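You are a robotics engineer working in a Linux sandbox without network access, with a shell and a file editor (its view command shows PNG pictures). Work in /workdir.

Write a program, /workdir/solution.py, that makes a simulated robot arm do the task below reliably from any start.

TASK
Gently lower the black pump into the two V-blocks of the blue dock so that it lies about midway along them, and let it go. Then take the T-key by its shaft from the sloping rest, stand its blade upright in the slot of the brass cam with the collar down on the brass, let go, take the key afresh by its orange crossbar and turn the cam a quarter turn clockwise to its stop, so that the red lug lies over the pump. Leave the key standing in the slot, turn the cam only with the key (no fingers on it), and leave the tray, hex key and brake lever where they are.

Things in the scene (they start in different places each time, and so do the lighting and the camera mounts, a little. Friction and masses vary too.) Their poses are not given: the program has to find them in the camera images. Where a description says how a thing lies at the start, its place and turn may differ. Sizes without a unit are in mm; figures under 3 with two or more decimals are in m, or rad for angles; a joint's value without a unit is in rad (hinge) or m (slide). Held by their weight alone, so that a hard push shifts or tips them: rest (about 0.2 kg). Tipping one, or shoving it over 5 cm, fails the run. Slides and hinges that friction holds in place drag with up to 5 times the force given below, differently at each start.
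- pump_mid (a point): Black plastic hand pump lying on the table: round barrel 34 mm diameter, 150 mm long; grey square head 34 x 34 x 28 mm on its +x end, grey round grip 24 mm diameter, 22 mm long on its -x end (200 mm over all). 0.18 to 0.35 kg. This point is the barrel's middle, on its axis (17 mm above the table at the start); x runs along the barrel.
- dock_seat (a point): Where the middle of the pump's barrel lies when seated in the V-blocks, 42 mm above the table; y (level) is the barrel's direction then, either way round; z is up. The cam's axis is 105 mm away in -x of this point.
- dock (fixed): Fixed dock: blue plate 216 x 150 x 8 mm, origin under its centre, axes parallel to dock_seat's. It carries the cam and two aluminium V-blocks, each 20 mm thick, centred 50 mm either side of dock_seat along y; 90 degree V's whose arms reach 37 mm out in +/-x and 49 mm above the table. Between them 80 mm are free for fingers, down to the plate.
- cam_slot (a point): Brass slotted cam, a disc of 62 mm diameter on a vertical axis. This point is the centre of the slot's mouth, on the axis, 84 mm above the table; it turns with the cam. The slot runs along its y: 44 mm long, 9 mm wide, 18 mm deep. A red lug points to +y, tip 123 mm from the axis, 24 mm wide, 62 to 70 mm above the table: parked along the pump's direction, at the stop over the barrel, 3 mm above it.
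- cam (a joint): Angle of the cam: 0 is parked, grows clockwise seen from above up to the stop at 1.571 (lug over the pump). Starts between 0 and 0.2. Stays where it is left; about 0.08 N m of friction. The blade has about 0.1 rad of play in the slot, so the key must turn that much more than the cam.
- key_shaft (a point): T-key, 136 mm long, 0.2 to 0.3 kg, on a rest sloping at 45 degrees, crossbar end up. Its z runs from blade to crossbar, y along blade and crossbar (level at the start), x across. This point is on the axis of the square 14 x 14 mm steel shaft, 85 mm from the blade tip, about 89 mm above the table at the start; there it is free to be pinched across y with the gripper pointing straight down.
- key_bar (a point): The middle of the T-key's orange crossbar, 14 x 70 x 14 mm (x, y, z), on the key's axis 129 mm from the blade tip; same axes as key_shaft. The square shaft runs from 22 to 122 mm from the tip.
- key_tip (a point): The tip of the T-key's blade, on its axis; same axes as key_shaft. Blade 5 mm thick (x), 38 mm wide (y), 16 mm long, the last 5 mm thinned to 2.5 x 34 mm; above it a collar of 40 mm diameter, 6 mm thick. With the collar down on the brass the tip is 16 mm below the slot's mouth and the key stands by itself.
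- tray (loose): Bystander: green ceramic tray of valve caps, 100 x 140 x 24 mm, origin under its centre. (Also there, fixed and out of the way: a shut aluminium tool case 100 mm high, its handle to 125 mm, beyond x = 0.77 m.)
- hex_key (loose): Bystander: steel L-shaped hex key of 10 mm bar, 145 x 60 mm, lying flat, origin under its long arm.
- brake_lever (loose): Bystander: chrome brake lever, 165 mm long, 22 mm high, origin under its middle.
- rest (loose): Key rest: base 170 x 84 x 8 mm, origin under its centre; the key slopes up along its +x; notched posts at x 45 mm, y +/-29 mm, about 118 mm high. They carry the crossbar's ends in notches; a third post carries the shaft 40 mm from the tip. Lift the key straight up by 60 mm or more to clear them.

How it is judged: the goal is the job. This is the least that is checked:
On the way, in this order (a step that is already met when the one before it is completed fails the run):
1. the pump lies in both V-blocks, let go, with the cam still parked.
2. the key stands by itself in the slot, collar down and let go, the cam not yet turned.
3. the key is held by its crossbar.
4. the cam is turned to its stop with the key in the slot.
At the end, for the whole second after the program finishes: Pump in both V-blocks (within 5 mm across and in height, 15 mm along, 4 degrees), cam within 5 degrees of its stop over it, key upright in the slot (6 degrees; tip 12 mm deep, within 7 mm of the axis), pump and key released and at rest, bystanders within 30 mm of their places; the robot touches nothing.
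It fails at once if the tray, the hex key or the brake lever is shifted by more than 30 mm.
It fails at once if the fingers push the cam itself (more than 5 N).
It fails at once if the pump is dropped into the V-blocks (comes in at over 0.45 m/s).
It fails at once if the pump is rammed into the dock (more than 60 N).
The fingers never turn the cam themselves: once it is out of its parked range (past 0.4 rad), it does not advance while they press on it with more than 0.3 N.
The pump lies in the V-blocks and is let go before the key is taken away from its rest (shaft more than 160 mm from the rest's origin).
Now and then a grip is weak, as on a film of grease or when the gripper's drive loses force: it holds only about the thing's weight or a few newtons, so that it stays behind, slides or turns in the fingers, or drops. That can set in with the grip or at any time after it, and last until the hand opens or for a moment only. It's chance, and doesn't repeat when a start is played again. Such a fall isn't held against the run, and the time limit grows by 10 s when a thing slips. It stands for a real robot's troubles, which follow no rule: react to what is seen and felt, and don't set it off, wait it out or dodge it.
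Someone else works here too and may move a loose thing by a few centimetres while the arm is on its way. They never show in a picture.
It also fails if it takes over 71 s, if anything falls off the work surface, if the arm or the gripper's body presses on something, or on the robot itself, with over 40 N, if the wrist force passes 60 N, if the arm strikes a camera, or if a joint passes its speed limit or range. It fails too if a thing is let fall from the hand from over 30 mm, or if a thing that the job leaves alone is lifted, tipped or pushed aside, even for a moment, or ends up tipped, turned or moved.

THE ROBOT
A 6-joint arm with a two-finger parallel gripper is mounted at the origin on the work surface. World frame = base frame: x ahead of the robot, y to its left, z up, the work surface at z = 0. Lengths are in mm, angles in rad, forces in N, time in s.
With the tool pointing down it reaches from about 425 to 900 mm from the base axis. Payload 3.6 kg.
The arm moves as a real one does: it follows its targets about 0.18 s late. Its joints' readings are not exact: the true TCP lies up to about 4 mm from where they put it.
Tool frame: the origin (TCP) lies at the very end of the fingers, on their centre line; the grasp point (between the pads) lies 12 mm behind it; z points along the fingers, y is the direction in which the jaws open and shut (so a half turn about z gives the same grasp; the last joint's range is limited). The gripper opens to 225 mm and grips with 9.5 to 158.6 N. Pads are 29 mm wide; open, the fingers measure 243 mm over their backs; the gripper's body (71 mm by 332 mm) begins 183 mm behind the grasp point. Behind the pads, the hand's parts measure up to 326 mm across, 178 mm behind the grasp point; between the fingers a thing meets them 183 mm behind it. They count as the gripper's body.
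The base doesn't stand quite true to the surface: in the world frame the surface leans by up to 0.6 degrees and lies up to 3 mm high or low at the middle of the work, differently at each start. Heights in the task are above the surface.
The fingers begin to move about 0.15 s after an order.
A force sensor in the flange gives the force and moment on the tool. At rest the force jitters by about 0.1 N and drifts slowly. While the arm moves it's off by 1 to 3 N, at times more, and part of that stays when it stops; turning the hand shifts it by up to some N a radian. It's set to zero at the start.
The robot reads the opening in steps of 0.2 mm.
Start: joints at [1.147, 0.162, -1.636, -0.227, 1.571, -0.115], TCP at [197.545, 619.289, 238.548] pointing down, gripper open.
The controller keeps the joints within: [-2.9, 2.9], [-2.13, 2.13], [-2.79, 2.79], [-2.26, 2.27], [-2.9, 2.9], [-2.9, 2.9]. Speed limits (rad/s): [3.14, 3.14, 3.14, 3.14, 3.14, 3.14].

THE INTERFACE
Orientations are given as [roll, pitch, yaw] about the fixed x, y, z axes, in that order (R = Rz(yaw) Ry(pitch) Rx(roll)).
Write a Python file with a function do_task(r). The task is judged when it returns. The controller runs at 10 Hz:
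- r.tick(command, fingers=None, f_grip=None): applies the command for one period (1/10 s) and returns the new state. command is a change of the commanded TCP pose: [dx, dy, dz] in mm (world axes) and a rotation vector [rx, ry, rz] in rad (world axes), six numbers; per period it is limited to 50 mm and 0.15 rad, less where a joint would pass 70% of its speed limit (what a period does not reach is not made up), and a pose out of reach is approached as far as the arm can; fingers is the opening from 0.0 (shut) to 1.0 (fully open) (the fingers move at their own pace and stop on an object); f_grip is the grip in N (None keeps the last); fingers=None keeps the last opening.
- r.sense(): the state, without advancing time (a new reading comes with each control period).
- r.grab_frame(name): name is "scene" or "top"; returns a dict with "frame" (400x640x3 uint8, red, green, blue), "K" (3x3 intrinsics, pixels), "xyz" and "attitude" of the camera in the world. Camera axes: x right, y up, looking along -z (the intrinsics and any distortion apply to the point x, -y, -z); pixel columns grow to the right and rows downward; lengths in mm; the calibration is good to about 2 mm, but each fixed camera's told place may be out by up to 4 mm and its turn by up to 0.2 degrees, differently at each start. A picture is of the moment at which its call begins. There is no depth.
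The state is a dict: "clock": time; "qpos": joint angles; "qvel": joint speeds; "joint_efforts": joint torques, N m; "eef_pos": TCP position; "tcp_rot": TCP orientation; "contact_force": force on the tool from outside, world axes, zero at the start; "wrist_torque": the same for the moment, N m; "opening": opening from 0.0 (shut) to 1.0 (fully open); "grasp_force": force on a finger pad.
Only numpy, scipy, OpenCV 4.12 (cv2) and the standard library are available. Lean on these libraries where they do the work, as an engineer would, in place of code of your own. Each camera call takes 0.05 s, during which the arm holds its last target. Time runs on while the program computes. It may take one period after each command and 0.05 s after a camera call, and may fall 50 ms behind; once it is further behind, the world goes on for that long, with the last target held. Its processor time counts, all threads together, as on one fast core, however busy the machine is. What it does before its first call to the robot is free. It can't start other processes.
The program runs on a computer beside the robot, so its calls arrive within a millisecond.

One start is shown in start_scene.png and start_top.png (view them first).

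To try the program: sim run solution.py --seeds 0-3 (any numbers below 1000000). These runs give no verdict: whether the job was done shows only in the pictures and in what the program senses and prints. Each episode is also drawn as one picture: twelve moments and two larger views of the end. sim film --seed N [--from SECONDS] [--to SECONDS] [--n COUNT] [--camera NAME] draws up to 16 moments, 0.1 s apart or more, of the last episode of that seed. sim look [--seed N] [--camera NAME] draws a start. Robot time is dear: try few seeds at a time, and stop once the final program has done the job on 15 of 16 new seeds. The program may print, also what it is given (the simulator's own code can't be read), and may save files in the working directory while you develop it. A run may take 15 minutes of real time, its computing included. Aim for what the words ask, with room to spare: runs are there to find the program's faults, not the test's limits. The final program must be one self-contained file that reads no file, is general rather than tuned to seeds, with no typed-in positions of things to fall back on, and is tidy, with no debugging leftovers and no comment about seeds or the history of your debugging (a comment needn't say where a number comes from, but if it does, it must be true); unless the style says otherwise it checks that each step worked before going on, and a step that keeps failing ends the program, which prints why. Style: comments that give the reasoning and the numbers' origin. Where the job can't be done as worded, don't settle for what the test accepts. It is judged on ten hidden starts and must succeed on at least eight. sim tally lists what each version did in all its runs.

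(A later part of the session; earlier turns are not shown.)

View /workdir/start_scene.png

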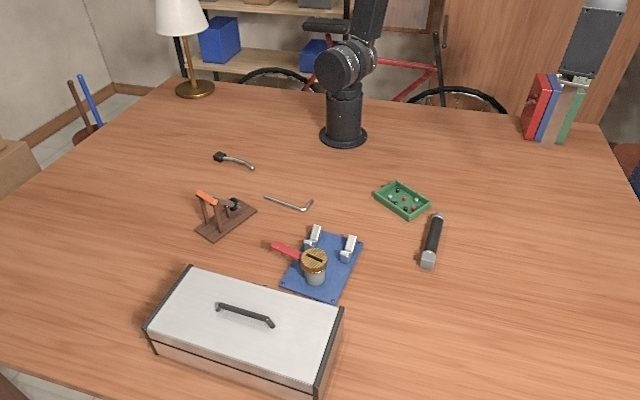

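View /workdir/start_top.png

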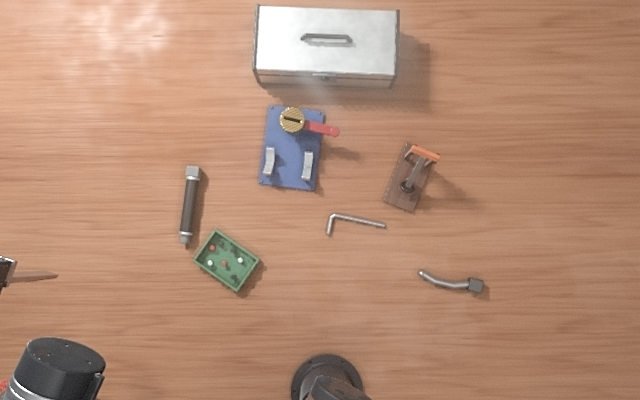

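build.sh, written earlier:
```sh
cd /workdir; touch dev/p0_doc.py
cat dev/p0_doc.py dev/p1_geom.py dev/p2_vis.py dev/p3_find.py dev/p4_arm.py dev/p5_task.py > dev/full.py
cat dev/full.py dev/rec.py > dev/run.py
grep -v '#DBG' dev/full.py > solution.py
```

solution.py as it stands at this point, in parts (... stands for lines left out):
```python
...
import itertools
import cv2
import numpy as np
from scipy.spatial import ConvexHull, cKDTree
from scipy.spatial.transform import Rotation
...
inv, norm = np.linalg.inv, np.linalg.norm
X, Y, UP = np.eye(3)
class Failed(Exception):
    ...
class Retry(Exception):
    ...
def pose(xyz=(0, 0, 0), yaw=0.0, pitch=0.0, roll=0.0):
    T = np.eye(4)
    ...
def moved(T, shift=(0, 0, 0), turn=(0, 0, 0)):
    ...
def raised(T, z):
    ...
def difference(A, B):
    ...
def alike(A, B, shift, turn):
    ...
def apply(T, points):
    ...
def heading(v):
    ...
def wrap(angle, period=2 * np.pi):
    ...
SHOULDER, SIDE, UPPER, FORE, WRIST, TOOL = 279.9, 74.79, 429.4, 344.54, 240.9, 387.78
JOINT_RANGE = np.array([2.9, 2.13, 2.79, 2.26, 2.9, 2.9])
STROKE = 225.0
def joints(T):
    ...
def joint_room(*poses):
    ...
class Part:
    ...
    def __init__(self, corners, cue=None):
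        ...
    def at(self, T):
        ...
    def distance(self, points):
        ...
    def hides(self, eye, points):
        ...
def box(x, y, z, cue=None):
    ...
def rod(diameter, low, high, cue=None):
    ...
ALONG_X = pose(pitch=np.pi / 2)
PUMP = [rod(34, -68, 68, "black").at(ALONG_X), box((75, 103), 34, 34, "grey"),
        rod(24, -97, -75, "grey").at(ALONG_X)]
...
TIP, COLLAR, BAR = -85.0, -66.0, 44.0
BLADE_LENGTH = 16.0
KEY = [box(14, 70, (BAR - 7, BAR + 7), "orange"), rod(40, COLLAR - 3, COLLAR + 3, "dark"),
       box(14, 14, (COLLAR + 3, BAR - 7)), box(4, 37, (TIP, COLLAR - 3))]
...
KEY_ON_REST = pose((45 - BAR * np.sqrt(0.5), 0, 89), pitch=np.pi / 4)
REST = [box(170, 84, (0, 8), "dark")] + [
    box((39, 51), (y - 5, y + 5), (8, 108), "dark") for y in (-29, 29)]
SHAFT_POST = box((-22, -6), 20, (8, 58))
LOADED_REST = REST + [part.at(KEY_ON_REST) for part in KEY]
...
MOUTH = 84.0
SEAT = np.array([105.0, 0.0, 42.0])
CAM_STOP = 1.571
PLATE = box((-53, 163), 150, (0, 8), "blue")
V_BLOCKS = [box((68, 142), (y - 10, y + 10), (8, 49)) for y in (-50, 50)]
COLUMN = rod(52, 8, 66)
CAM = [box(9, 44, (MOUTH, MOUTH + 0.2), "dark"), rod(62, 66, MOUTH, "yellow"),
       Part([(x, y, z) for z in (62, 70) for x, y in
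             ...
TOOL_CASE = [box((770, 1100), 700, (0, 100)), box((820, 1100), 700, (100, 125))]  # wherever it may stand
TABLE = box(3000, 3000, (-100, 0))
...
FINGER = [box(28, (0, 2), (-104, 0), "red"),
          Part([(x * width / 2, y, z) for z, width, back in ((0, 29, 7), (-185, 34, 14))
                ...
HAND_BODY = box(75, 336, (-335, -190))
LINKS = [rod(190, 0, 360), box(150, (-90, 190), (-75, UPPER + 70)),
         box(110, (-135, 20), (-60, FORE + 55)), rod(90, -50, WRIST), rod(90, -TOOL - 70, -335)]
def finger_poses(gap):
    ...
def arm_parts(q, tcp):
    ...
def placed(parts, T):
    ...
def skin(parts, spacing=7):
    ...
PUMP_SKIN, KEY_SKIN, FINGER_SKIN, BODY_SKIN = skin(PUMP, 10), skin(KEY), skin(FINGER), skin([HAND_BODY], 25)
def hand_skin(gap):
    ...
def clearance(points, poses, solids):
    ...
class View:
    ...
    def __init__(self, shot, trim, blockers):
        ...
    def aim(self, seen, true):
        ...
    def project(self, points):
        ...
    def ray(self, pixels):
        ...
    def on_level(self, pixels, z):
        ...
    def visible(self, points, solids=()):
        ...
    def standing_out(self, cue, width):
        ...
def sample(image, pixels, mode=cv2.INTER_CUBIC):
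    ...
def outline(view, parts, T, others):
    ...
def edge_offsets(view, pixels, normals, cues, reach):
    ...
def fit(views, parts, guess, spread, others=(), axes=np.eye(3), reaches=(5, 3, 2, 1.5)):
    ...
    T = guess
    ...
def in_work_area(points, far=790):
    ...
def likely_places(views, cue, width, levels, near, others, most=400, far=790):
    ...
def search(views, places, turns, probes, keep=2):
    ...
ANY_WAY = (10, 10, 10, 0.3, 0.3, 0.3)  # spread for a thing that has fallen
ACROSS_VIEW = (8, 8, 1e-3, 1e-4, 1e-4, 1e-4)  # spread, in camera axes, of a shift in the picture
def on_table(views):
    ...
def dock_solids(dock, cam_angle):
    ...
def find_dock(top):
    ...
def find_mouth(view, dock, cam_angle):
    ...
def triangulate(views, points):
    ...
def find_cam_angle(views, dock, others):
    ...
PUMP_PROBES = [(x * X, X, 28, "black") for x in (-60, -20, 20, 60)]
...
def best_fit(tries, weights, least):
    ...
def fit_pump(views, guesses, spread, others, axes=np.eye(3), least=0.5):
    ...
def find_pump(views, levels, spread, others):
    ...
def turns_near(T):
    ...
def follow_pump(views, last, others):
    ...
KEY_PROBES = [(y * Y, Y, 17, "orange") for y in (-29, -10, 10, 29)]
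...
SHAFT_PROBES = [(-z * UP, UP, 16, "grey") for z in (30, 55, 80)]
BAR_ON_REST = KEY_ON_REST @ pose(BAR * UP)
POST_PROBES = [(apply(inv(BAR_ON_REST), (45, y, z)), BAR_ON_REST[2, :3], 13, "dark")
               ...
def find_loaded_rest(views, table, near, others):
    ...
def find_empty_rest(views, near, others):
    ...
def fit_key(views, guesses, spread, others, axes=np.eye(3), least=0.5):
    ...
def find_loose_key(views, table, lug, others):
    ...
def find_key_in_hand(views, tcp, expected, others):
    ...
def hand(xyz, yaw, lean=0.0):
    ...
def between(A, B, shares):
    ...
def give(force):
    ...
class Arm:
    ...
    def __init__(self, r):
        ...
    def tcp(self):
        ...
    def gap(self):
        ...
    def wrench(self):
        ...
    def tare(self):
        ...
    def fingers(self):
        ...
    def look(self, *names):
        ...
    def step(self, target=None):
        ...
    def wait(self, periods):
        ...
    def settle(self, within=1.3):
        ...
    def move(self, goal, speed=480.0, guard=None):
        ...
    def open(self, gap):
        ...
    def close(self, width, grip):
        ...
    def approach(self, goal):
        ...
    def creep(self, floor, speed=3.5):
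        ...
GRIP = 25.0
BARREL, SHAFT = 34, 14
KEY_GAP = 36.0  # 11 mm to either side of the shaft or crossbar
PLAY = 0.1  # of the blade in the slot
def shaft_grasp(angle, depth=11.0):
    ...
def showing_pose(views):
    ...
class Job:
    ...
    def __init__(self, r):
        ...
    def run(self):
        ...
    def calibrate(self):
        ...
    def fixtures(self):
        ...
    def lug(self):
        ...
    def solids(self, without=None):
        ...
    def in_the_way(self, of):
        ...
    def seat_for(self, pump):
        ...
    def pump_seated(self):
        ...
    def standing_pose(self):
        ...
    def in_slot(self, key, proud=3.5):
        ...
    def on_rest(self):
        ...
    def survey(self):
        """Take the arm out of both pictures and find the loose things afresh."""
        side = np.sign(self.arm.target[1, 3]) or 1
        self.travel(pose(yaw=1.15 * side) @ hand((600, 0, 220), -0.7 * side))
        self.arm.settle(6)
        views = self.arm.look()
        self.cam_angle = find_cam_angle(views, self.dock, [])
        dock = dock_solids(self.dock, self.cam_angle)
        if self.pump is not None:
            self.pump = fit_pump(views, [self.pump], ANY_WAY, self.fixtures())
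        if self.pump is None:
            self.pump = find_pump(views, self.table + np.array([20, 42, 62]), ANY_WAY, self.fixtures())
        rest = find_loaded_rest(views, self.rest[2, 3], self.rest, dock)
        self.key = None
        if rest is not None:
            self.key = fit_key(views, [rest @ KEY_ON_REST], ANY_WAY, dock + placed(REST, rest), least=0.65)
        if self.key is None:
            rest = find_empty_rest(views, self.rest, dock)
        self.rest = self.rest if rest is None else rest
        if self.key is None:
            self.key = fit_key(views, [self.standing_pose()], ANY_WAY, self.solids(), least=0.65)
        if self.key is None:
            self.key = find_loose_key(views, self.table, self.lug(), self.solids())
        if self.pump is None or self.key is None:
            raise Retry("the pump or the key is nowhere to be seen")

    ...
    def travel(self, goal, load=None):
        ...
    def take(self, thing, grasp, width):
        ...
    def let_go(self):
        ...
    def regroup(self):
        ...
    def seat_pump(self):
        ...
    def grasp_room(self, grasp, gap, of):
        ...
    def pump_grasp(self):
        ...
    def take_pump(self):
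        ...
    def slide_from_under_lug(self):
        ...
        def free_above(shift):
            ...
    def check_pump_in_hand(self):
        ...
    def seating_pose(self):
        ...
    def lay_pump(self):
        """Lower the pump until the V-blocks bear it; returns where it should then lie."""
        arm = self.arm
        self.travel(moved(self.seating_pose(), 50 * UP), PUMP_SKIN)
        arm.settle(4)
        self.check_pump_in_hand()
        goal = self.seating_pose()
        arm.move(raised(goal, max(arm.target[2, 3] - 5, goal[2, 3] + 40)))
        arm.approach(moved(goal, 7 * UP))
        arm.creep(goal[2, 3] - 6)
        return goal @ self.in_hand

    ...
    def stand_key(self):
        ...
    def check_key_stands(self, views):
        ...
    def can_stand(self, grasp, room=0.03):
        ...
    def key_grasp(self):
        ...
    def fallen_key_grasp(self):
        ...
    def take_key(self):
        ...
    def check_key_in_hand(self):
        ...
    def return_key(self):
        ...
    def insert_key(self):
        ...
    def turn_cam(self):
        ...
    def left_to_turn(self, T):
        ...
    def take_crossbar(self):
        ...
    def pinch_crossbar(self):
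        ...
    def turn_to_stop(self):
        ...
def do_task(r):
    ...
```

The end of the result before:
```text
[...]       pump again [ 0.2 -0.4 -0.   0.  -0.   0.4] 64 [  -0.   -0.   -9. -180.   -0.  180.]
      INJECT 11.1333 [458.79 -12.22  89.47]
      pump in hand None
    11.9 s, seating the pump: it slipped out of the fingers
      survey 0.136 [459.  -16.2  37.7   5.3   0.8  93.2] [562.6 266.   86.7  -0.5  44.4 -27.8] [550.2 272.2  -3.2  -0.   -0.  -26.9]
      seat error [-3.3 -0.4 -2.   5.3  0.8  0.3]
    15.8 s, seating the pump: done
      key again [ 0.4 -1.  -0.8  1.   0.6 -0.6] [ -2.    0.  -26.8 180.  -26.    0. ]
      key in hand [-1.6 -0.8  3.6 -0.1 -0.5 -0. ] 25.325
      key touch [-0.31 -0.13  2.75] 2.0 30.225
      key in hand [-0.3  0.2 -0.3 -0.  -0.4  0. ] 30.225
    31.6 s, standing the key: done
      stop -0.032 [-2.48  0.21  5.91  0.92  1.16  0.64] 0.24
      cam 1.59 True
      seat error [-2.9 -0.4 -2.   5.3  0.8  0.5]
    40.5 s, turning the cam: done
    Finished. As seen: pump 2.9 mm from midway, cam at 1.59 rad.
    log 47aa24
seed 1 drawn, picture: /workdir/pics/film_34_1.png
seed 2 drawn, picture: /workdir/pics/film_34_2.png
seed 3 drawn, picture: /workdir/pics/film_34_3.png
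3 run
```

```bash
cd /workdir; cp data/r_65dcec.pkl data/pumpgap2.pkl; sed -n '/^seed 2: /,/^seed 3/p' dev/out.txt | grep 'merit (3, 1' | sed -n 4,5p;  python3 - <<'E'
import pickle,cv2,numpy as np
log,P=pickle.load(open('data/pumpgap2.pkl','rb'))
cv2.imwrite('dev/z.png',cv2.resize(np.hstack([P[6][1]['frame'][110:230,250:390],P[7][1]['frame'][170:290,240:380]]),None,fx=5,fy=5,interpolation=2)[...,::-1])
E
```

View /workdir/dev/z.png

```text
        merit (3, 1, 1, 1, 1) [0.5  0.48 0.4  0.47] [0.6  0.03 0.78 0.27 0.64]
        merit (3, 1, 1, 1, 1) [0.47 0.43 0.5  0.48] [0.6  0.03 0.78 0.27 0.64]
```

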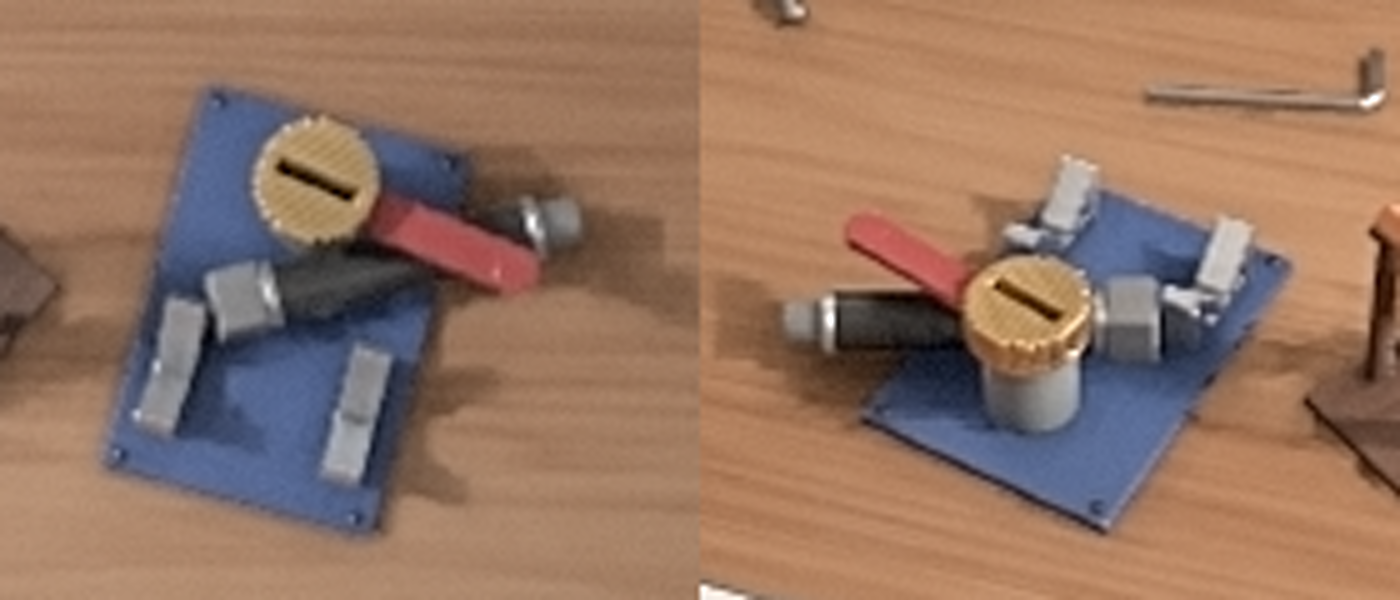

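```bash
cd /workdir; python3 - <<'E'
exec(open('dev/ed.py').read())
edit('dev/p5_task.py',('''        self.travel(moved(self.seating_pose(), 50 * UP), PUMP_SKIN)
''','''        above = moved(self.seating_pose(), 50 * UP)
        # It goes round the cam and in along the line of the V's, since it could not be got out
        # from between the cam and the blocks.
        x, y, _ = (inv(self.dock) @ arm.target)[:3, 3]
        beside = moved(above, np.clip(y, -220, 220) * self.dock[:3, 1])
        if (x < SEAT[0] - 40 and joint_room(beside) > 0.1
                and clearance(PUMP_SKIN, [beside @ self.in_hand], self.solids()) > 15):
            self.travel(beside, PUMP_SKIN)
        self.travel(above, PUMP_SKIN)
'''),('''        self.travel(pose(yaw=1.15 * side) @ hand((600, 0, 220), -0.7 * side))
''','''        near, far = (pose(yaw=1.15 * s) @ hand((600, 0, 220), -0.7 * s) for s in (side, -side))
        self.travel(far if alike(self.arm.target, near, 1, 0.01) else near)  # a second try swaps sides
'''))
E
sh dev/build.sh; awk 'length>110{print FILENAME": "FNR": "length}' solution.py; python3 -m pyflakes solution.py; wc -l solution.py; sed -n 1,480p solution.py
```

```bash
cd /workdir; sed -n '480,830p' solution.py
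```

```text
solution.py: 976: 115
solution.py: 1130: 113
solution.py: 1134: 114
solution.py: 1239: 112
solution.py: 1250: 111
1302 solution.py
"""Seat the pump in the dock, stand the T-key in the cam, and turn the cam with the key.

Things are found by fitting the outlines of their known shapes to both camera pictures, after
the cameras have been trimmed on the robot's own fingers. Each thing is looked at again just
before it is taken and while it is held, is set down by touch, and is checked after release.

The key is not pinched with the hand pointing straight down: the hand would then have to lean by
45 degrees at the cam, which is beyond this arm's joint ranges. The lean is shared between the
rest and the cam instead.
"""
import itertools

import cv2
import numpy as np
from scipy.spatial import ConvexHull, cKDTree
from scipy.spatial.transform import Rotation

cv2.setNumThreads(1)  # the processor time of all threads is charged, so threads gain nothing

inv, norm = np.linalg.inv, np.linalg.norm
X, Y, UP = np.eye(3)


class Failed(Exception):
    """A step cannot be completed: the program ends and prints the reason."""


class Retry(Exception):
    """This attempt at a step went wrong, but the step may be tried again."""


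# ------------------------------------------------------------------ poses (4 x 4, mm and rad)

def pose(xyz=(0, 0, 0), yaw=0.0, pitch=0.0, roll=0.0):
    T = np.eye(4)
    T[:3, :3] = Rotation.from_euler("xyz", [roll, pitch, yaw]).as_matrix()
    T[:3, 3] = xyz
    return T


def moved(T, shift=(0, 0, 0), turn=(0, 0, 0)):
    """T shifted, and turned about its own origin, both in world axes."""
    out = T.copy()
    out[:3, :3] = Rotation.from_rotvec(turn).as_matrix() @ T[:3, :3]
    out[:3, 3] += shift
    return out


def raised(T, z):
    """T lifted to the height z, unless it is higher already."""
    return moved(T, max(z - T[2, 3], 0) * UP)


def difference(A, B):
    """The shift and the turn that take pose A to pose B."""
    return B[:3, 3] - A[:3, 3], Rotation.from_matrix(B[:3, :3] @ A[:3, :3].T).as_rotvec()


def alike(A, B, shift, turn):
    """Whether two poses agree to within a shift and a turn."""
    return all(norm(d) < limit for d, limit in zip(difference(A, B), (shift, turn)))


def apply(T, points):
    return np.asarray(points, float) @ T[:3, :3].T + T[:3, 3]


def heading(v):
    return np.arctan2(v[1], v[0])


def wrap(angle, period=2 * np.pi):
    return (angle + period / 2) % period - period / 2


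# ------------------------------------------------------------------ the arm's kinematics

# Link lengths: a least-squares fit to the controller's own joint and TCP readings.
SHOULDER, SIDE, UPPER, FORE, WRIST, TOOL = 279.9, 74.79, 429.4, 344.54, 240.9, 387.78
JOINT_RANGE = np.array([2.9, 2.13, 2.79, 2.26, 2.9, 2.9])
STROKE = 225.0


def joints(T):
    """Joint angles for a TCP pose, on the branch the arm starts in; NaN if it is too far."""
    w = T[:3, 3] - TOOL * T[:3, 2]
    out = np.sqrt(max(w[0] ** 2 + w[1] ** 2 - SIDE ** 2, 0.0))
    q1 = heading(w) - np.arctan2(SIDE, out)
    local = pose(yaw=-q1) @ T @ pose(roll=np.pi)
    dip, swing, spin = Rotation.from_matrix(local[:3, :3]).as_euler("YXZ")
    x, z = out - WRIST * np.cos(dip), w[2] - SHOULDER + WRIST * np.sin(dip)
    cos_elbow = (x * x + z * z - UPPER ** 2 - FORE ** 2) / (2 * UPPER * FORE)
    if abs(cos_elbow) > 0.98:  # keeps 0.2 rad away from the stretched elbow's singularity
        return np.full(6, np.nan)
    elbow = np.arccos(cos_elbow)
    q2 = np.arctan2(x, z) - np.arctan2(FORE * np.sin(elbow), UPPER + FORE * cos_elbow)
    return np.array([q1, q2, -elbow, dip - q2 - elbow + np.pi / 2, swing + np.pi / 2, -spin])


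def joint_room(*poses):
    """The least distance of any joint from its limit over the poses; negative if out of reach."""
    room = JOINT_RANGE - np.abs([joints(T) for T in poses])
    return np.nan_to_num(room, nan=-1.0).min()


# ------------------------------------------------------------------ shapes

class Part:
    """A convex solid. `cue` names the colour map in which it stands out from its background."""

    def __init__(self, corners, cue=None):
        self.corners = np.array(corners, float)
        self.planes = np.unique(ConvexHull(self.corners).equations.round(6), axis=0)
        self.cue = cue

    def at(self, T):
        return Part(apply(T, self.corners), self.cue)

    def distance(self, points):
        """A lower bound of each point's distance from the solid; negative inside."""
        return (self.planes[:, :3] @ points.T + self.planes[:, 3:]).max(axis=0)

    def hides(self, eye, points):
        """Which of the sight lines from the eye to the points pass through this solid."""
        normals, offsets = self.planes[:, :3], self.planes[:, 3]
        rate = (points - eye) @ normals.T + 1e-9
        t = -(normals @ eye + offsets) / rate
        enter = np.where(rate < 0, t, 0.0).max(axis=1)
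        leave = np.where(rate > 0, t, 1.0).min(axis=1)
        return enter < np.minimum(leave, 1.0)


def box(x, y, z, cue=None):
    """Each extent is a (low, high) pair, or one number for a width centred on zero."""
    spans = [(-e / 2, e / 2) if np.isscalar(e) else e for e in (x, y, z)]
    return Part(list(itertools.product(*spans)), cue)


def rod(diameter, low, high, cue=None):
    """A cylinder along z."""
    ring = np.linspace(0, 2 * np.pi, 20, endpoint=False)
    return Part([(diameter / 2 * np.cos(a), diameter / 2 * np.sin(a), z)
                 for a in ring for z in (low, high)], cue)


# Sizes are those of the task; the few it does not give were measured in the camera pictures.
ALONG_X = pose(pitch=np.pi / 2)
PUMP = [rod(34, -68, 68, "black").at(ALONG_X), box((75, 103), 34, 34, "grey"),
        rod(24, -97, -75, "grey").at(ALONG_X)]
PUMP += [rod(35, x - 3.5, x + 3.5, "bright").at(ALONG_X) for x in (-71.5, 71.5)]  # the barrel's end rings

# The key's origin is key_shaft, 85 mm from the tip.
TIP, COLLAR, BAR = -85.0, -66.0, 44.0
BLADE_LENGTH = 16.0
KEY = [box(14, 70, (BAR - 7, BAR + 7), "orange"), rod(40, COLLAR - 3, COLLAR + 3, "dark"),
       box(14, 14, (COLLAR + 3, BAR - 7)), box(4, 37, (TIP, COLLAR - 3))]

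# On the rest the crossbar is over the posts at x = 45, and key_shaft 89 mm up.
KEY_ON_REST = pose((45 - BAR * np.sqrt(0.5), 0, 89), pitch=np.pi / 4)
REST = [box(170, 84, (0, 8), "dark")] + [
    box((39, 51), (y - 5, y + 5), (8, 108), "dark") for y in (-29, 29)]
SHAFT_POST = box((-22, -6), 20, (8, 58))
LOADED_REST = REST + [part.at(KEY_ON_REST) for part in KEY]

# The dock's frame is put on the table under the cam's axis, with the axes of dock_seat.
MOUTH = 84.0
SEAT = np.array([105.0, 0.0, 42.0])
CAM_STOP = 1.571
PLATE = box((-53, 163), 150, (0, 8), "blue")
V_BLOCKS = [box((68, 142), (y - 10, y + 10), (8, 49)) for y in (-50, 50)]
COLUMN = rod(52, 8, 66)
CAM = [box(9, 44, (MOUTH, MOUTH + 0.2), "dark"), rod(62, 66, MOUTH, "yellow"),
       Part([(x, y, z) for z in (62, 70) for x, y in
             [(-12, 28), (12, 28)] + [(12 * np.cos(a), 111 + 12 * np.sin(a))
                                      for a in np.linspace(0, np.pi, 7)]], "red")]
TOOL_CASE = [box((770, 1100), 700, (0, 100)), box((820, 1100), 700, (100, 125))]  # wherever it may stand
TABLE = box(3000, 3000, (-100, 0))

# The finger on the +y side of the shut hand, fitted to the camera pictures: a red pad 104 mm long
# on a plate that tapers from 34 x 14 mm at its root to 29 x 7 mm at its tip.
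FINGER = [box(28, (0, 2), (-104, 0), "red"),
          Part([(x * width / 2, y, z) for z, width, back in ((0, 29, 7), (-185, 34, 14))
                for x in (-1, 1) for y in (2, back)])]
HAND_BODY = box(75, 336, (-335, -190))
LINKS = [rod(190, 0, 360), box(150, (-90, 190), (-75, UPPER + 70)),
         box(110, (-135, 20), (-60, FORE + 55)), rod(90, -50, WRIST), rod(90, -TOOL - 70, -335)]


def finger_poses(gap):
    return [pose((0, gap / 2, 0)), pose((0, -gap / 2, 0), np.pi)]


def arm_parts(q, tcp):
    """Generous solids round the gripper's body and the links, to tell what they hide."""
    shoulder = pose((0, 0, SHOULDER), yaw=q[0]) @ pose(pitch=q[1])
    elbow = shoulder @ pose((0, SIDE, UPPER), pitch=-q[2])
    wrist = elbow @ pose((0, 0, FORE), pitch=q[3])
    return [(HAND_BODY, tcp), (LINKS[0], np.eye(4)), (LINKS[1], shoulder), (LINKS[2], elbow),
            (LINKS[3], wrist), (LINKS[4], tcp)]


def placed(parts, T):
    return [(part, T) for part in parts]


def skin(parts, spacing=7):
    """Points along the parts' edges, for clearance checks."""
    triangles = np.concatenate([part.corners[ConvexHull(part.corners).simplices] for part in parts])
    points = np.linspace(triangles, np.roll(triangles, 1, axis=1), 30).reshape(-1, 3)
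    return points[np.unique(points // spacing, axis=0, return_index=True)[1]]


PUMP_SKIN, KEY_SKIN, FINGER_SKIN, BODY_SKIN = skin(PUMP, 10), skin(KEY), skin(FINGER), skin([HAND_BODY], 25)


def hand_skin(gap):
    return np.concatenate([BODY_SKIN] + [apply(T, FINGER_SKIN) for T in finger_poses(gap)])


def clearance(points, poses, solids):
    """The least distance from the solids of the points, carried through the poses."""
    swept = np.concatenate([apply(T, points) for T in poses])
    swept = swept[swept[:, 2] < max(240, swept[:, 2].min() + 1)]  # the standing key ends at 204 mm
    return min(part.distance(apply(inv(T), swept)).min() for part, T in solids)


# ------------------------------------------------------------------ pictures and outline fitting

class View:
    """One picture with its camera geometry and colour maps."""

    def __init__(self, shot, trim, blockers):
        self.K = np.asarray(shot["K"], float)
        self.eye = np.asarray(shot["xyz"], float)
        self.told = Rotation.from_euler("xyz", shot["attitude"]).as_matrix() * (1, -1, -1)
        self.R = trim @ self.told
        self.blockers = blockers
        # The table fills most of the picture, so its median takes out the light's brightness.
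        # Its tint varies too, which is why the maps are used as local contrasts.
        frame = shot["frame"]
        self.rgb = frame * np.float32(135 / np.median(frame[120::4, ::4].mean(axis=2)))
        red, green, blue = cv2.split(self.rgb)
        # The cameras blur colour by about 1.5 pixels but keep brightness sharp. Divided by a
        # brightness that is blurred alike, the colour maps lose the shadows and keep clean edges.
        sharp = red + green + blue
        total = cv2.GaussianBlur(sharp, (0, 0), 1.5) + 15
        self.cues = {"dark": -sharp / 400, "bright": sharp / 400, "grey": -3 * np.abs(red - blue) / total,
                     "blue": 3 * (blue - red) / total, "red": 3 * (red - green) / total,
                     "yellow": 6 * (2 * green - red - blue) / total, "orange": (red - blue) / 100}
        self.cues["black"] = self.cues["dark"] / 2 + self.cues["grey"]

    def aim(self, seen, true):
        """Turn the camera's model so that what appeared at `seen` appears at `true`; returns the trim."""
        turn, _ = Rotation.align_vectors([true - self.eye], [seen - self.eye])
        self.R = turn.as_matrix() @ self.R
        return self.R @ self.told.T

    def project(self, points):
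        local = (np.asarray(points, float) - self.eye) @ self.R
        return local[..., :2] / local[..., 2:] * self.K[0, 0] + self.K[:2, 2]

    def ray(self, pixels):
        flat = (np.asarray(pixels, float) - self.K[:2, 2]) / self.K[0, 0]
        rays = np.concatenate([flat, np.ones_like(flat[..., :1])], axis=-1) @ self.R.T
        return rays / norm(rays, axis=-1, keepdims=True)

    def on_level(self, pixels, z):
        rays = self.ray(pixels)
        return self.eye + rays * (z - self.eye[2]) / rays[..., 2:]

    def visible(self, points, solids=()):
        pixels = self.project(points)
        seen = np.all((pixels > 3) & (pixels < np.array(self.rgb.shape[1::-1]) - 4), axis=1)
        for part, T in [*solids, *self.blockers]:
            back = inv(T)
            seen &= ~part.hides(apply(back, self.eye), apply(back, points))
        return seen

    def standing_out(self, cue, width):
        """A map of how far patches under `width` pixels wide rise above their surroundings in a cue."""
        # Raised to the table's level first, or anything on the blue plate would count as orange.
        level = np.maximum(self.cues[cue], np.median(self.cues[cue][120::4, ::4]) - np.float32(0.1))
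        return cv2.morphologyEx(level, cv2.MORPH_TOPHAT, np.ones((width, width), np.uint8))


def sample(image, pixels, mode=cv2.INTER_CUBIC):
    pixels = pixels.astype(np.float32)
    return cv2.remap(image, pixels[..., 0], pixels[..., 1], mode, borderMode=cv2.BORDER_REPLICATE)


def outline(view, parts, T, others):
    """Visible points of the parts' outlines, 1.5 pixels apart: places, outward normals, part numbers."""
    points, normals, owner = [], [], []
    for number, part in enumerate(parts):
        corners = apply(T, part.corners)
        pixels = view.project(corners)
        loop = cv2.convexHull(pixels.astype(np.float32), returnPoints=False).ravel()
        loop = np.append(loop, loop[0])
        sides = np.diff(pixels[loop], axis=0)
        lengths = norm(sides, axis=1) + 1e-9
        run = np.append(0, np.cumsum(lengths))
        at = np.arange(0.75, run[-1], 1.5)
        side = np.searchsorted(run, at) - 1
        points.append(np.column_stack([np.interp(at, run, c) for c in corners[loop].T]))
        normals.append(sides[side, ::-1] * (1, -1) / lengths[side, None])
        owner.append(np.full(len(at), number))
    points, normals, owner = map(np.concatenate, (points, normals, owner))
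    # Tested a little outside and in front of the outline, so that a part does not hide its own edge.
    nudged = points + 0.3 * normals @ view.R[:, :2].T + 0.001 * (view.eye - points)
    seen = view.visible(nudged, [*placed(parts, T), *others])
    return points[seen], normals[seen], owner[seen]


def edge_offsets(view, pixels, normals, cues, reach):
    """Distance along each normal to the best edge within `reach` pixels, and that edge's weight."""
    steps = np.arange(-reach - 1, reach + 1.1, 0.5)
    lines = pixels[:, None] + steps[:, None] * normals[:, None]
    slope = np.zeros((len(pixels), len(steps) - 2))
    for cue in set(cues):
        level = sample(view.cues[cue or "dark"], lines[cues == cue])
        fall = level[:, :-2] - level[:, 2:]
        slope[cues == cue] = np.maximum(fall, 0) if cue else np.abs(fall)  # metal: bright or dark
    merit = slope / (slope + 0.05)  # saturates, so that glints do not outbid plain edges
    left, middle, right = slope[:, :-2], slope[:, 1:-1], slope[:, 2:]
    steps, merit = steps[2:-2], merit[:, 1:-1] * ((middle >= left) & (middle > right))
    best = np.arange(len(pixels)), (merit * np.exp(-0.5 * (steps / reach) ** 2)).argmax(axis=1)
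    between = 0.25 * (right - left)[best] / np.maximum((2 * middle - left - right)[best], 1e-6)
    return steps[best[1]] + np.clip(between, -0.25, 0.25), np.clip(4 * (merit[best] - 0.25), 0, 1)


def fit(views, parts, guess, spread, others=(), axes=np.eye(3), reaches=(5, 3, 2, 1.5)):
    """Pull the parts' outlines onto the edges in the pictures (robust Gauss-Newton).

    `spread` is how far the guess may be out: three shifts and three turns, along `axes`.
    Returns the pose and, for each part, the share of its visible outline that lies on an edge.
    """
    T = guess
    cues = np.array([part.cue for part in parts], object)
    basis = np.kron(np.eye(2), axes) * np.asarray(spread, float)
    unit = np.eye(6 + len(parts))
    state = np.zeros(len(unit))
    for reach in reaches:
        found = []
        for view in views:
            points, normals, owner = outline(view, parts, T, others)
            if len(points):
                depth = (points - view.eye) @ view.R[:, 2]
                pixels = view.project(points)
                slant = np.sum(normals * (pixels - view.K[:2, 2]), axis=1)
                push = np.column_stack([normals * view.K[0, 0], -slant]) @ view.R.T / depth[:, None]
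                rows = np.hstack([push, np.cross(points - T[:3, 3], push)]) @ basis
                found.append((rows, owner, *edge_offsets(view, pixels, normals, cues[owner], reach)))
        if not found:
            return guess, np.zeros(len(parts))
        rows, owner, offsets, trust = map(np.concatenate, zip(*found))
        # Blur makes a part look a little fatter or thinner all round: one more unknown for each.
        rows = np.hstack([rows, 0.3 * np.eye(len(parts))[owner]])
        offsets -= rows[:, 6:] @ state[6:]
        step = np.zeros(len(unit))
        for scale in (reach, reach / 2, reach / 3, reach / 4):
            weighted = rows.T * trust / (1 + ((offsets - rows @ step) / scale) ** 2)
            step = np.linalg.solve(weighted @ rows + unit, weighted @ offsets - state)
        state += step
        T = moved(guess, *np.split(basis @ state[:6], 2))
    hits = trust * (np.abs(offsets - rows @ step) < max(0.8, 0.4 * reach))
    return T, np.bincount(owner, hits, len(parts)) / np.maximum(np.bincount(owner, None, len(parts)), 8)


def in_work_area(points, far=790):
    """The part of the table that the arm can work on; by default it ends at the tool case."""
    x, y = points[..., 0], points[..., 1]
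    return (x > 150) & (x < far) & (np.hypot(x, y) > 280) & (np.hypot(x, y) < 950)


def likely_places(views, cue, width, levels, near, others, most=400, far=790):
    """Where a thing that stands out in `cue` may be: its pixels, put at each of the heights.

    `near` limits this to 90 mm round a pose, which covers a thing moved by a few centimetres.
    """
    places = []
    for view in views:
        stride = width // 8
        contrast = view.standing_out(cue, width)[::stride, ::stride]
        pixels, contrast = np.argwhere(contrast > 0.1)[:, ::-1] * stride, contrast[contrast > 0.1]
        for level in levels:
            points = view.on_level(pixels, level)
            useful = np.flatnonzero(in_work_area(points, far) if near is None
                                    else norm(points[:, :2] - near[:2, 3], axis=1) < 90)
            useful = useful[np.argsort(-contrast[useful])[:5 * most]]
            places.append(points[useful][view.visible(points[useful], others)][:most])
    return np.concatenate(places)


def search(views, places, turns, probes, keep=2):
    """Try every place with every orientation and return the best distinct poses.

    A probe (point, axis, flank, cue) asks for a stripe: higher in its cue at the point than at
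    `flank` mm to either side of the axis.
    """
    if not len(places):
        return []
    rotations = np.array([T[:3, :3] for T in turns])
    score = np.zeros((len(places), len(turns)))
    for view, (point, axis, flank, probe_cue) in itertools.product(views, probes):
        points = places[:, None] + rotations @ point
        centre = view.project(points)
        along = view.project(points + rotations @ axis) - centre
        size = flank * view.K[0, 0] / ((places - view.eye) @ view.R[:, 2])
        aside = along[..., ::-1] * (1, -1) * (size[:, None] / norm(along, axis=2))[..., None]
        middle, left, right = (sample(view.cues[probe_cue], centre + k * aside, cv2.INTER_LINEAR)
                               for k in (0, -1, 1))
        score += np.tanh((middle - np.maximum(left, right)) / 0.4)
    best = []
    for _ in range(keep):
        i, j = np.unravel_index(score.argmax(), score.shape)
        best.append(moved(turns[j], places[i] - turns[j][:3, 3]))
        score[norm(places - places[i], axis=1) < 20] = -np.inf
    return best


# ------------------------------------------------------------------ finding the things

ANY_WAY = (10, 10, 10, 0.3, 0.3, 0.3)  # spread for a thing that has fallen
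ACROSS_VIEW = (8, 8, 1e-3, 1e-4, 1e-4, 1e-4)  # spread, in camera axes, of a shift in the picture


def on_table(views):
    """Spread for a thing standing on the table; it takes both cameras to tell a height."""
    return 10, 10, 3 if len(views) > 1 else 1e-3, 1e-4, 1e-4, 0.2


def dock_solids(dock, cam_angle):
    return placed([PLATE, COLUMN, *V_BLOCKS], dock) + placed(CAM, dock @ pose(yaw=-cam_angle))


def find_dock(top):
    """The dock's frame and the cam's angle from the top picture, with the table taken at z = 0."""
    blue = top.cues["blue"]
    plate_level = np.sort(blue, axis=None)[-1000]  # the plate covers some 4000 pixels
    count, labels, stats, centres = cv2.connectedComponentsWithStats(np.uint8(blue > plate_level / 2))
    areas = stats[1:, cv2.CC_STAT_AREA] * in_work_area(top.on_level(centres[1:], 8))
    if count < 2 or areas.max() < 1000:
        raise Failed("the blue dock is not in the top picture")
    plate = top.on_level(np.argwhere(labels == 1 + areas.argmax())[:, ::-1], 8)
    centre, sides, degrees = cv2.minAreaRect(plate[:, :2].astype(np.float32))
    yaw = np.radians(degrees) + (np.pi / 2 if sides[0] < sides[1] else 0)
    tries = []
    for end in (yaw, yaw + np.pi):  # the plate is symmetric: the cam tells which end is which
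        dock = pose((*centre, 0), end) @ pose(-PLATE.corners.mean(axis=0) * X)
        dock, _ = fit([top], [PLATE], dock, on_table([top]), dock_solids(dock, 0.1)[1:])
        cam, support = fit([top], CAM, dock @ pose(yaw=-0.1), on_table([top]))
        tries.append((support.mean(), dock, cam))
    support, dock, cam = max(tries, key=lambda t: t[0])
    if support < 0.5:
        raise Failed("the cam was not found on the dock")
    dock[:3, 3] = cam[:3, 3]
    return dock, -difference(dock, cam)[1][2]


def find_mouth(view, dock, cam_angle):
    """A point on this camera's line of sight to the centre of the slot's mouth."""
    cam = dock @ pose(yaw=-cam_angle)
    cam, _ = fit([view], CAM[1:], cam, ACROSS_VIEW, axes=view.R, reaches=(7, 5, 3))
    cam, support = fit([view], CAM[:1], cam, ACROSS_VIEW, axes=view.R, reaches=(4, 2, 2))
    if support[0] < 0.5:
        raise Failed("the cam's slot is not visible")
    return apply(cam, (MOUTH + 1.2) * UP)  # against the rest of the dock, the dark shows 1.2 mm deep


def triangulate(views, points):
    """The point nearest to the lines from each camera through its point."""
    rays = [(p - view.eye) / norm(p - view.eye) for view, p in zip(views, points)]
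    across = [np.eye(3) - np.outer(ray, ray) for ray in rays]
    return np.linalg.solve(sum(across), sum(a @ view.eye for a, view in zip(across, views)))


def find_cam_angle(views, dock, others):
    """The cam's angle anywhere in its range, from the red lug."""
    probes = [(np.array([0, y, 70]), Y, 24, "red") for y in range(50, 120, 13)]
    turns = [dock @ pose(yaw=-a) for a in np.linspace(0, CAM_STOP, 25)]
```

```text
    turns = [dock @ pose(yaw=-a) for a in np.linspace(0, CAM_STOP, 25)]
    guess, = search(views, dock[None, :3, 3], turns, probes, keep=1)
    cam, _ = fit(views, CAM[2:], guess, (0.3, 0.3, 0.3, 1e-4, 1e-4, 0.2), placed(CAM[1:2], dock) + others)
    return -difference(dock, cam)[1][2]


PUMP_PROBES = [(x * X, X, 28, "black") for x in (-60, -20, 20, 60)]
PUMP_PROBES += [(x * X, X, 28, "grey") for x in (-93, -40, 40, 93)]


def best_fit(tries, weights, least):
    """The pose whose outline is best borne out, or None if that is under the share `least`."""
    merits = [np.average(support, weights=weights) for _, support in tries]
    return tries[np.argmax(merits)][0] if tries and max(merits) > least else None


def fit_pump(views, guesses, spread, others, axes=np.eye(3), least=0.5):
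    tries = [fit(views, PUMP, guess, spread, others, axes, (7, 5, 3, 3)) for guess in guesses]
    return best_fit(tries, (3, 1, 1, 1, 1), least)


def find_pump(views, levels, spread, others):
    """The pump anywhere in the work area, its middle near one of the heights `levels`; or None."""
    turns = [pose(yaw=a) for a in np.arange(0, np.pi, 0.13)]
    # On the wood it shows by its greyness; among the grey parts of the dock, by its blackness.
    for cue, probes, searched in (("grey", PUMP_PROBES, views), ("black", PUMP_PROBES[:4], views[:1])):
        places = likely_places(searched, cue, 27, levels, None, others)
        guesses = [guess @ pose(yaw=end) for guess in search(searched, places, turns, probes)
                   for end in (0, np.pi)]
        # The pump scores 0.8 or more in the open, the brake lever up to 0.53.
        pump = fit_pump(views, guesses, spread, others, least=0.62)
        if pump is not None:
            return pump
    return None


def turns_near(T):
    return [pose(yaw=a) @ T for a in np.linspace(-0.6, 0.6, 11)]


def follow_pump(views, last, others):
    """The pump where it was last seen or pushed a little way from there; or None."""
    places = likely_places(views, "grey", 27, [last[2, 3]], last, others)
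    guesses = search(views, places, turns_near(last), PUMP_PROBES, keep=1) + [last]
    return fit_pump(views, guesses, on_table(views), others)


# Seen from the middle of the crossbar: orange along the bar, the black collar, the rest's tall posts.
KEY_PROBES = [(y * Y, Y, 17, "orange") for y in (-29, -10, 10, 29)]
KEY_PROBES += [((COLLAR + 3 - BAR) * UP + y * Y, Y, 30, "black") for y in (-13, 13)]
SHAFT_PROBES = [(-z * UP, UP, 16, "grey") for z in (30, 55, 80)]
BAR_ON_REST = KEY_ON_REST @ pose(BAR * UP)
POST_PROBES = [(apply(inv(BAR_ON_REST), (45, y, z)), BAR_ON_REST[2, :3], 13, "dark")
               for y in (-29, 29) for z in (40, 80)]


def find_loaded_rest(views, table, near, others):
    """The rest with the key on it, or None; `table` is the height of the surface there."""
    bar = None if near is None else near @ BAR_ON_REST
    places = likely_places(views, "orange", 15, [table + BAR_ON_REST[2, 3]], bar, others)
    if near is None:
        turns, ends = [pose(yaw=a) @ BAR_ON_REST for a in np.arange(0, 2 * np.pi, 0.13)], (0, np.pi)
    else:
        turns, ends = turns_near(bar), (0,)
    # The short crossbar tells its heading only roughly, so the fit starts from several.
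    guesses = [moved(bar, turn=(end + a) * UP) @ inv(BAR_ON_REST)
               for bar in search(views, places, turns, KEY_PROBES + POST_PROBES, keep=1)
               for end in ends for a in (-0.15, 0, 0.15)]
    tries = [fit(views, LOADED_REST, rest, on_table(views), others, reaches=(5, 4, 3, 2, 1.5))
             for rest in guesses + ([] if near is None else [near])]
    return best_fit(tries, (2, 0, 0, 2, 1, 1, 0), 0.55)


def find_empty_rest(views, near, others):
    """The rest without the key, near where it was last seen; or None."""
    guesses = [moved(near, (x, y, 0)) for x, y in ((0, 0), (-14, -14), (-14, 14), (14, -14), (14, 14))]
    tries = [fit(views, REST, rest, on_table(views[:1]), others, reaches=(7, 5, 3, 2, 1.5))
             for rest in guesses]
    return best_fit(tries, (4, 1, 1), 0.5)


def fit_key(views, guesses, spread, others, axes=np.eye(3), least=0.5):
    tries = [fit(views, KEY, guess, spread, others, axes, (5, 4, 3, 2, 1.5)) for guess in guesses]
    return best_fit(tries, (3, 2, 1, 0), least)


def find_loose_key(views, table, lug, others):
    """The key wherever it has fallen, or None."""
    top, scene = views
    # The lug passes for orange, so it is masked; `far` takes in a key that toppled onto the case.
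    lying = likely_places([top], "orange", 15, [table + 9], None, [lug], most=300, far=950)
    if not len(lying):
        return None
    # It may lean on something: also try the heights at which the other camera sees orange too.
    column = np.concatenate([top.on_level(top.project(lying), z) for z in range(15, 200, 6)])
    orange = sample(scene.standing_out("orange", 15), scene.project(column)[None])[0]
    orange *= scene.visible(column, others)
    turns = [pose(yaw=a, pitch=b) for a in np.arange(0, 2 * np.pi, 0.15) for b in np.arange(0.2, 2.3, 0.25)]
    bars = [bar for places in (lying[::2], column[np.argsort(-orange)[:450:3]])
            for bar in search(views, places, turns, KEY_PROBES + SHAFT_PROBES)]
    return fit_key(views, [bar @ pose(-BAR * UP) for bar in bars], ANY_WAY, others)


def find_key_in_hand(views, tcp, expected, others):
    """The key between the fingers, or None. The pads leave it free only in their own plane."""
    spread = (5, 2, 5, 0.005, 0.1, 0.005)
    key = fit_key(views, [expected], spread, others, tcp[:3, :3], least=0.7)
    if key is not None:
        return key
    places = apply(tcp, [(x, 0, z) for x in range(-90, 91, 5) for z in range(-110, 51, 5)])
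    turns = [expected @ pose(pitch=a) for a in np.arange(-1.0, 3.0, 0.1)]
    guesses = [bar @ pose(-BAR * UP) for bar in search(views, places, turns, KEY_PROBES)]
    return fit_key(views, guesses + [expected], spread, others, tcp[:3, :3])


# ------------------------------------------------------------------ moving and feeling

def hand(xyz, yaw, lean=0.0):
    """TCP pose with the fingers down, their tips leaning by `lean` towards the heading `yaw`."""
    return pose(xyz, yaw, -lean, np.pi)


def between(A, B, shares):
    """Poses on the straight line from A to B, turning the way that joint 6 has room for."""
    ends = []
    for T in (A, B):
        roll, pitch, yaw = Rotation.from_matrix(T[:3, :3] * (1, -1, -1)).as_euler("xyz")
        outward = heading(T[:3, 3] - TOOL * T[:3, 2])
        ends.append(np.array([*T[:3, 3], outward + wrap(yaw - outward), pitch, roll + np.pi]))
    return [pose(v[:3], *v[3:]) for v in ends[0] + np.outer(shares, ends[1] - ends[0])]


def give(force):
    """A small level shift that yields to a side force, beyond the 2 N that may be sensor error."""
    return np.append(np.sign(force) * np.clip(0.04 * (np.abs(force) - 2), 0, 0.5), 0)


class Arm:
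    """Keeps track of the commanded pose, and moves, grips, feels and looks."""

    def __init__(self, r):
        self.r = r
        self.state = r.sense()
        self.target = self.tcp
        self.jaws, self.grip = 1.0, 30.0
        self.held = None  # width of the thing in the hand
        self.zero = np.zeros(6)
        self.trims = {"top": np.eye(3), "scene": np.eye(3)}

    @property
    def tcp(self):
        return pose(self.state["eef_pos"], *self.state["tcp_rot"][::-1])

    @property
    def gap(self):
        return self.state["opening"] * STROKE

    @property
    def wrench(self):
        return np.append(self.state["contact_force"], self.state["wrist_torque"]) - self.zero

    def tare(self):
        """Every move leaves an offset of some newtons, so this precedes each felt move."""
        self.zero = self.zero + self.wrench

    def fingers(self):
        return [(part, self.tcp @ T) for T in finger_poses(self.gap) for part in FINGER]

    def look(self, *names):
        blockers = arm_parts(self.state["qpos"], self.tcp)
        shots = [(self.r.grab_frame(name), self.trims[name]) for name in names or self.trims]
        return [View(shot, trim, blockers) for shot, trim in shots]

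    def step(self, target=None):
        target = self.target if target is None else target
        self.state = self.r.tick(np.concatenate(difference(self.target, target)), self.jaws, self.grip)
        self.target = target
        if self.held and self.gap < self.held - 2:
            # Opening at once keeps the closing tips from wedging the thing against what is under it.
            self.jaws, self.held = (self.held + 22) / STROKE, None
            raise Retry("it slipped out of the fingers")

    def wait(self, periods):
        for _ in range(periods):
            self.step()

    def settle(self, within=1.3):
        """Wait, for 1.2 s at most, until the arm is within so many mm of its target."""
        for _ in range(12):
            if alike(self.tcp, self.target, within, 0.01) and norm(self.state["qvel"]) < 0.015 * within:
                return
            self.step()

    def move(self, goal, speed=480.0, guard=None):
        """A straight move with a half-cosine profile; a force over `guard` N breaks it off."""
        if alike(self.target, goal, 0.05, 1e-4):
            return
        q = np.array([joints(T) for T in between(self.target, goal, np.linspace(0, 1, 9))])
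        if not np.all(np.abs(q[1:]) < JOINT_RANGE - 0.01):
            raise Retry("the way there is out of the arm's reach")
        shift, turn = map(norm, difference(self.target, goal))
        # The controller drops what exceeds 50 mm, 0.15 rad of turn or 0.22 rad of a joint in a
        # period, so stay below all three. The root is the time at a peak acceleration of 1.2 m/s2.
        periods = max(np.pi / 2 * max(10 * shift / speed, turn / 0.135,
                                      8 * np.abs(np.diff(q, axis=0)).max() / 0.18),
                      10 * np.pi * np.sqrt(shift / 2400), 2)
        shares = (1 - np.cos(np.linspace(0, np.pi, int(np.ceil(periods)) + 1)[1:])) / 2
        if guard:
            self.tare()
        for T in between(self.target, goal, shares):
            self.step(T)
            if guard and norm(self.wrench[:3]) > guard:
                self.step(self.tcp)  # the arm trails its target: taking that lead back stops it
                raise Retry("the hand met something on its way")

    def open(self, gap):
        self.jaws, self.held = gap / STROKE, None
        for _ in range(20):
            if abs(self.gap - gap) < 4:
                return
            self.step()
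        raise Retry("the fingers do not open")

    def close(self, width, grip):
        """Grip a thing of the given width, and check that it is between the pads."""
        self.jaws, self.grip = 0.0, grip
        gaps = []
        while len(gaps) < 20 and (len(gaps) < 4 or gaps[-2] - gaps[-1] > 0.3):
            self.step()
            gaps.append(self.gap)
        if abs(self.gap - width) > 3:
            raise Retry(f"the fingers closed to {self.gap:.1f} mm, not {width} mm")
        self.held = min(self.gap, width)

    def approach(self, goal):
        """From clear air down to just short of a contact, keeping the force's zero true."""
        self.move(goal, 65, guard=12)
        self.settle(1.6)
        if norm(self.wrench[:3]) < 2.5:  # more than that is an early touch, not an offset
            self.tare()

    def creep(self, floor, speed=3.5):
        """Sink to the height `floor`, and return the force of a touch on the way (else None).

        The arm is stiff and answers two periods late, so the speed sets the force of a touch:
        in trials 12 mm/s gave 48 N, and 4.5 mm/s from 3 to 21 N.
        """
        while self.target[2, 3] > floor:
            self.step(moved(self.target, give(self.wrench[:2]) - speed / 10 * UP))
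            force = self.wrench[:3]
            if force[2] > 2.5 or norm(force[:2]) > 8:
                self.step(moved(self.target, (1 + 0.2 * speed) * UP))  # takes the target's lead back
                return max(force, self.wrench[:3], key=norm)
        return None


# ------------------------------------------------------------------ the job

# The grip in N: seven times the heaviest thing's weight, yet light enough that a misjudged
# height makes the thing slide in the pads before the wrist is overloaded.
GRIP = 25.0
BARREL, SHAFT = 34, 14
KEY_GAP = 36.0  # 11 mm to either side of the shaft or crossbar
PLAY = 0.1  # of the blade in the slot


def shaft_grasp(angle, depth=11.0):
    """The TCP in the key's frame, for fingers that cross the shaft at `angle`.

    The lower corner of the 29 mm wide tips reaches `depth` past the axis, and the fingers' edge
    passes the crossbar by 8 mm. The tips stay 55 to 68 mm from the blade's tip: clear of the
    post at 40 mm, and with the pads round the key's centre of mass (77 mm by its volumes).
    """
    x = depth - 14.5 * np.cos(angle)
    z = BAR - 7 - (8 + 15.5 + (7 + x) * np.cos(angle)) / np.sin(angle)
    return hand((x, 0, np.clip(z, TIP + 55, TIP + 68)), 0, angle)


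def showing_pose(views):
    """A pose in free air that shows both cameras a pad, against the plainest background."""
    options = [hand((x, y, 190), -0.7, 0.5) for x in range(540, 701, 40) for y in range(120, 361, 40)]
    around = list(itertools.product((-20, 0, 20), (-55, -45, -35, 35, 45, 55), range(-110, 21, 10)))
    cost = np.zeros(len(options))
    for view, (cue, weight) in itertools.product(views, (("dark", 1), ("red", 5))):
        busy = cv2.blur(np.abs(cv2.Laplacian(view.cues[cue], -1)), (5, 5))
        cost += weight * sample(busy, view.project([apply(T, around) for T in options])).mean(axis=1)
    return [options[i] for i in np.argsort(cost)]


class Job:
    """What is known of the scene, and the steps. `pump` and `key` are None while held or lost."""

    def __init__(self, r):
        self.arm = Arm(r)
        self.dock = self.cam_angle = self.table = self.clutter = None
        self.pump = self.key = self.rest = None
        self.in_hand = None  # pose of the held thing in the tool frame
        self.engaged = False  # the fingers are round a thing, or were when it slipped

    def run(self):
        self.calibrate()
        for name, step in (("seating the pump", self.seat_pump), ("standing the key", self.stand_key),
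                           ("turning the cam", self.turn_cam)):
            for _ in range(5):
                try:
                    step()
                    break
                except Retry as trouble:
                    reason = f"{name}: {trouble}"
                    print(f"{self.arm.state['clock']:.1f} s, {reason}")
            else:
                raise Failed(f"five attempts failed, the last in {reason}")
            print(f"{self.arm.state['clock']:.1f} s, {name}: done")
        off_midway = abs((inv(self.dock) @ self.pump)[1, 3])
        print(f"Finished. As seen: pump {off_midway:.1f} mm from midway, cam at {self.cam_angle:.2f} rad.")

    # ---- the scene

    def calibrate(self):
        """Trim the cameras on the fingers and find everything.

        The errors of a camera and of the arm add up to over 10 mm, while the blade's tip has only
        3 mm to spare in the slot. After the trim, the cameras agree with the arm's own readings.
        """
        arm = self.arm
        first = arm.look()
        self.dock, self.cam_angle = find_dock(first[0])
        arm.jaws = 90 / STROKE
        for show in showing_pose(first)[:3]:
            arm.move(show)
            arm.settle()
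            fingers = [part.at(T) for T in finger_poses(arm.gap) for part in FINGER]
            fits = [fit([view], fingers, arm.tcp, ACROSS_VIEW, axes=view.R, reaches=(6, 4, 3, 2, 2))
                    for view in arm.look()]
            if all(np.sort(support)[1:].mean() > 0.5 for _, support in fits):  # one pad faces away
                break
        else:
            raise Failed("the fingers were not found in the pictures")
        for view, (seen, _) in zip(first, fits):
            view.aim(seen[:3, 3], arm.tcp[:3, 3])
        # What disagreement is left between the cameras is taken out at the slot, where it matters.
        mouths = [find_mouth(view, self.dock, self.cam_angle) for view in first]
        mouth = triangulate(first, mouths)
        arm.trims = {name: view.aim(seen, mouth) for name, view, seen in zip(arm.trims, first, mouths)}
        self.dock[:3, 3] = mouth - MOUTH * UP
        self.table = self.dock[2, 3]

        self.pump = find_pump(first, [self.table + BARREL / 2], on_table(first), self.fixtures())
        self.rest = find_loaded_rest(first, self.table, None, self.fixtures())
        if self.pump is None or self.rest is None:
            raise Failed("the pump or the key on its rest was not found")
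```

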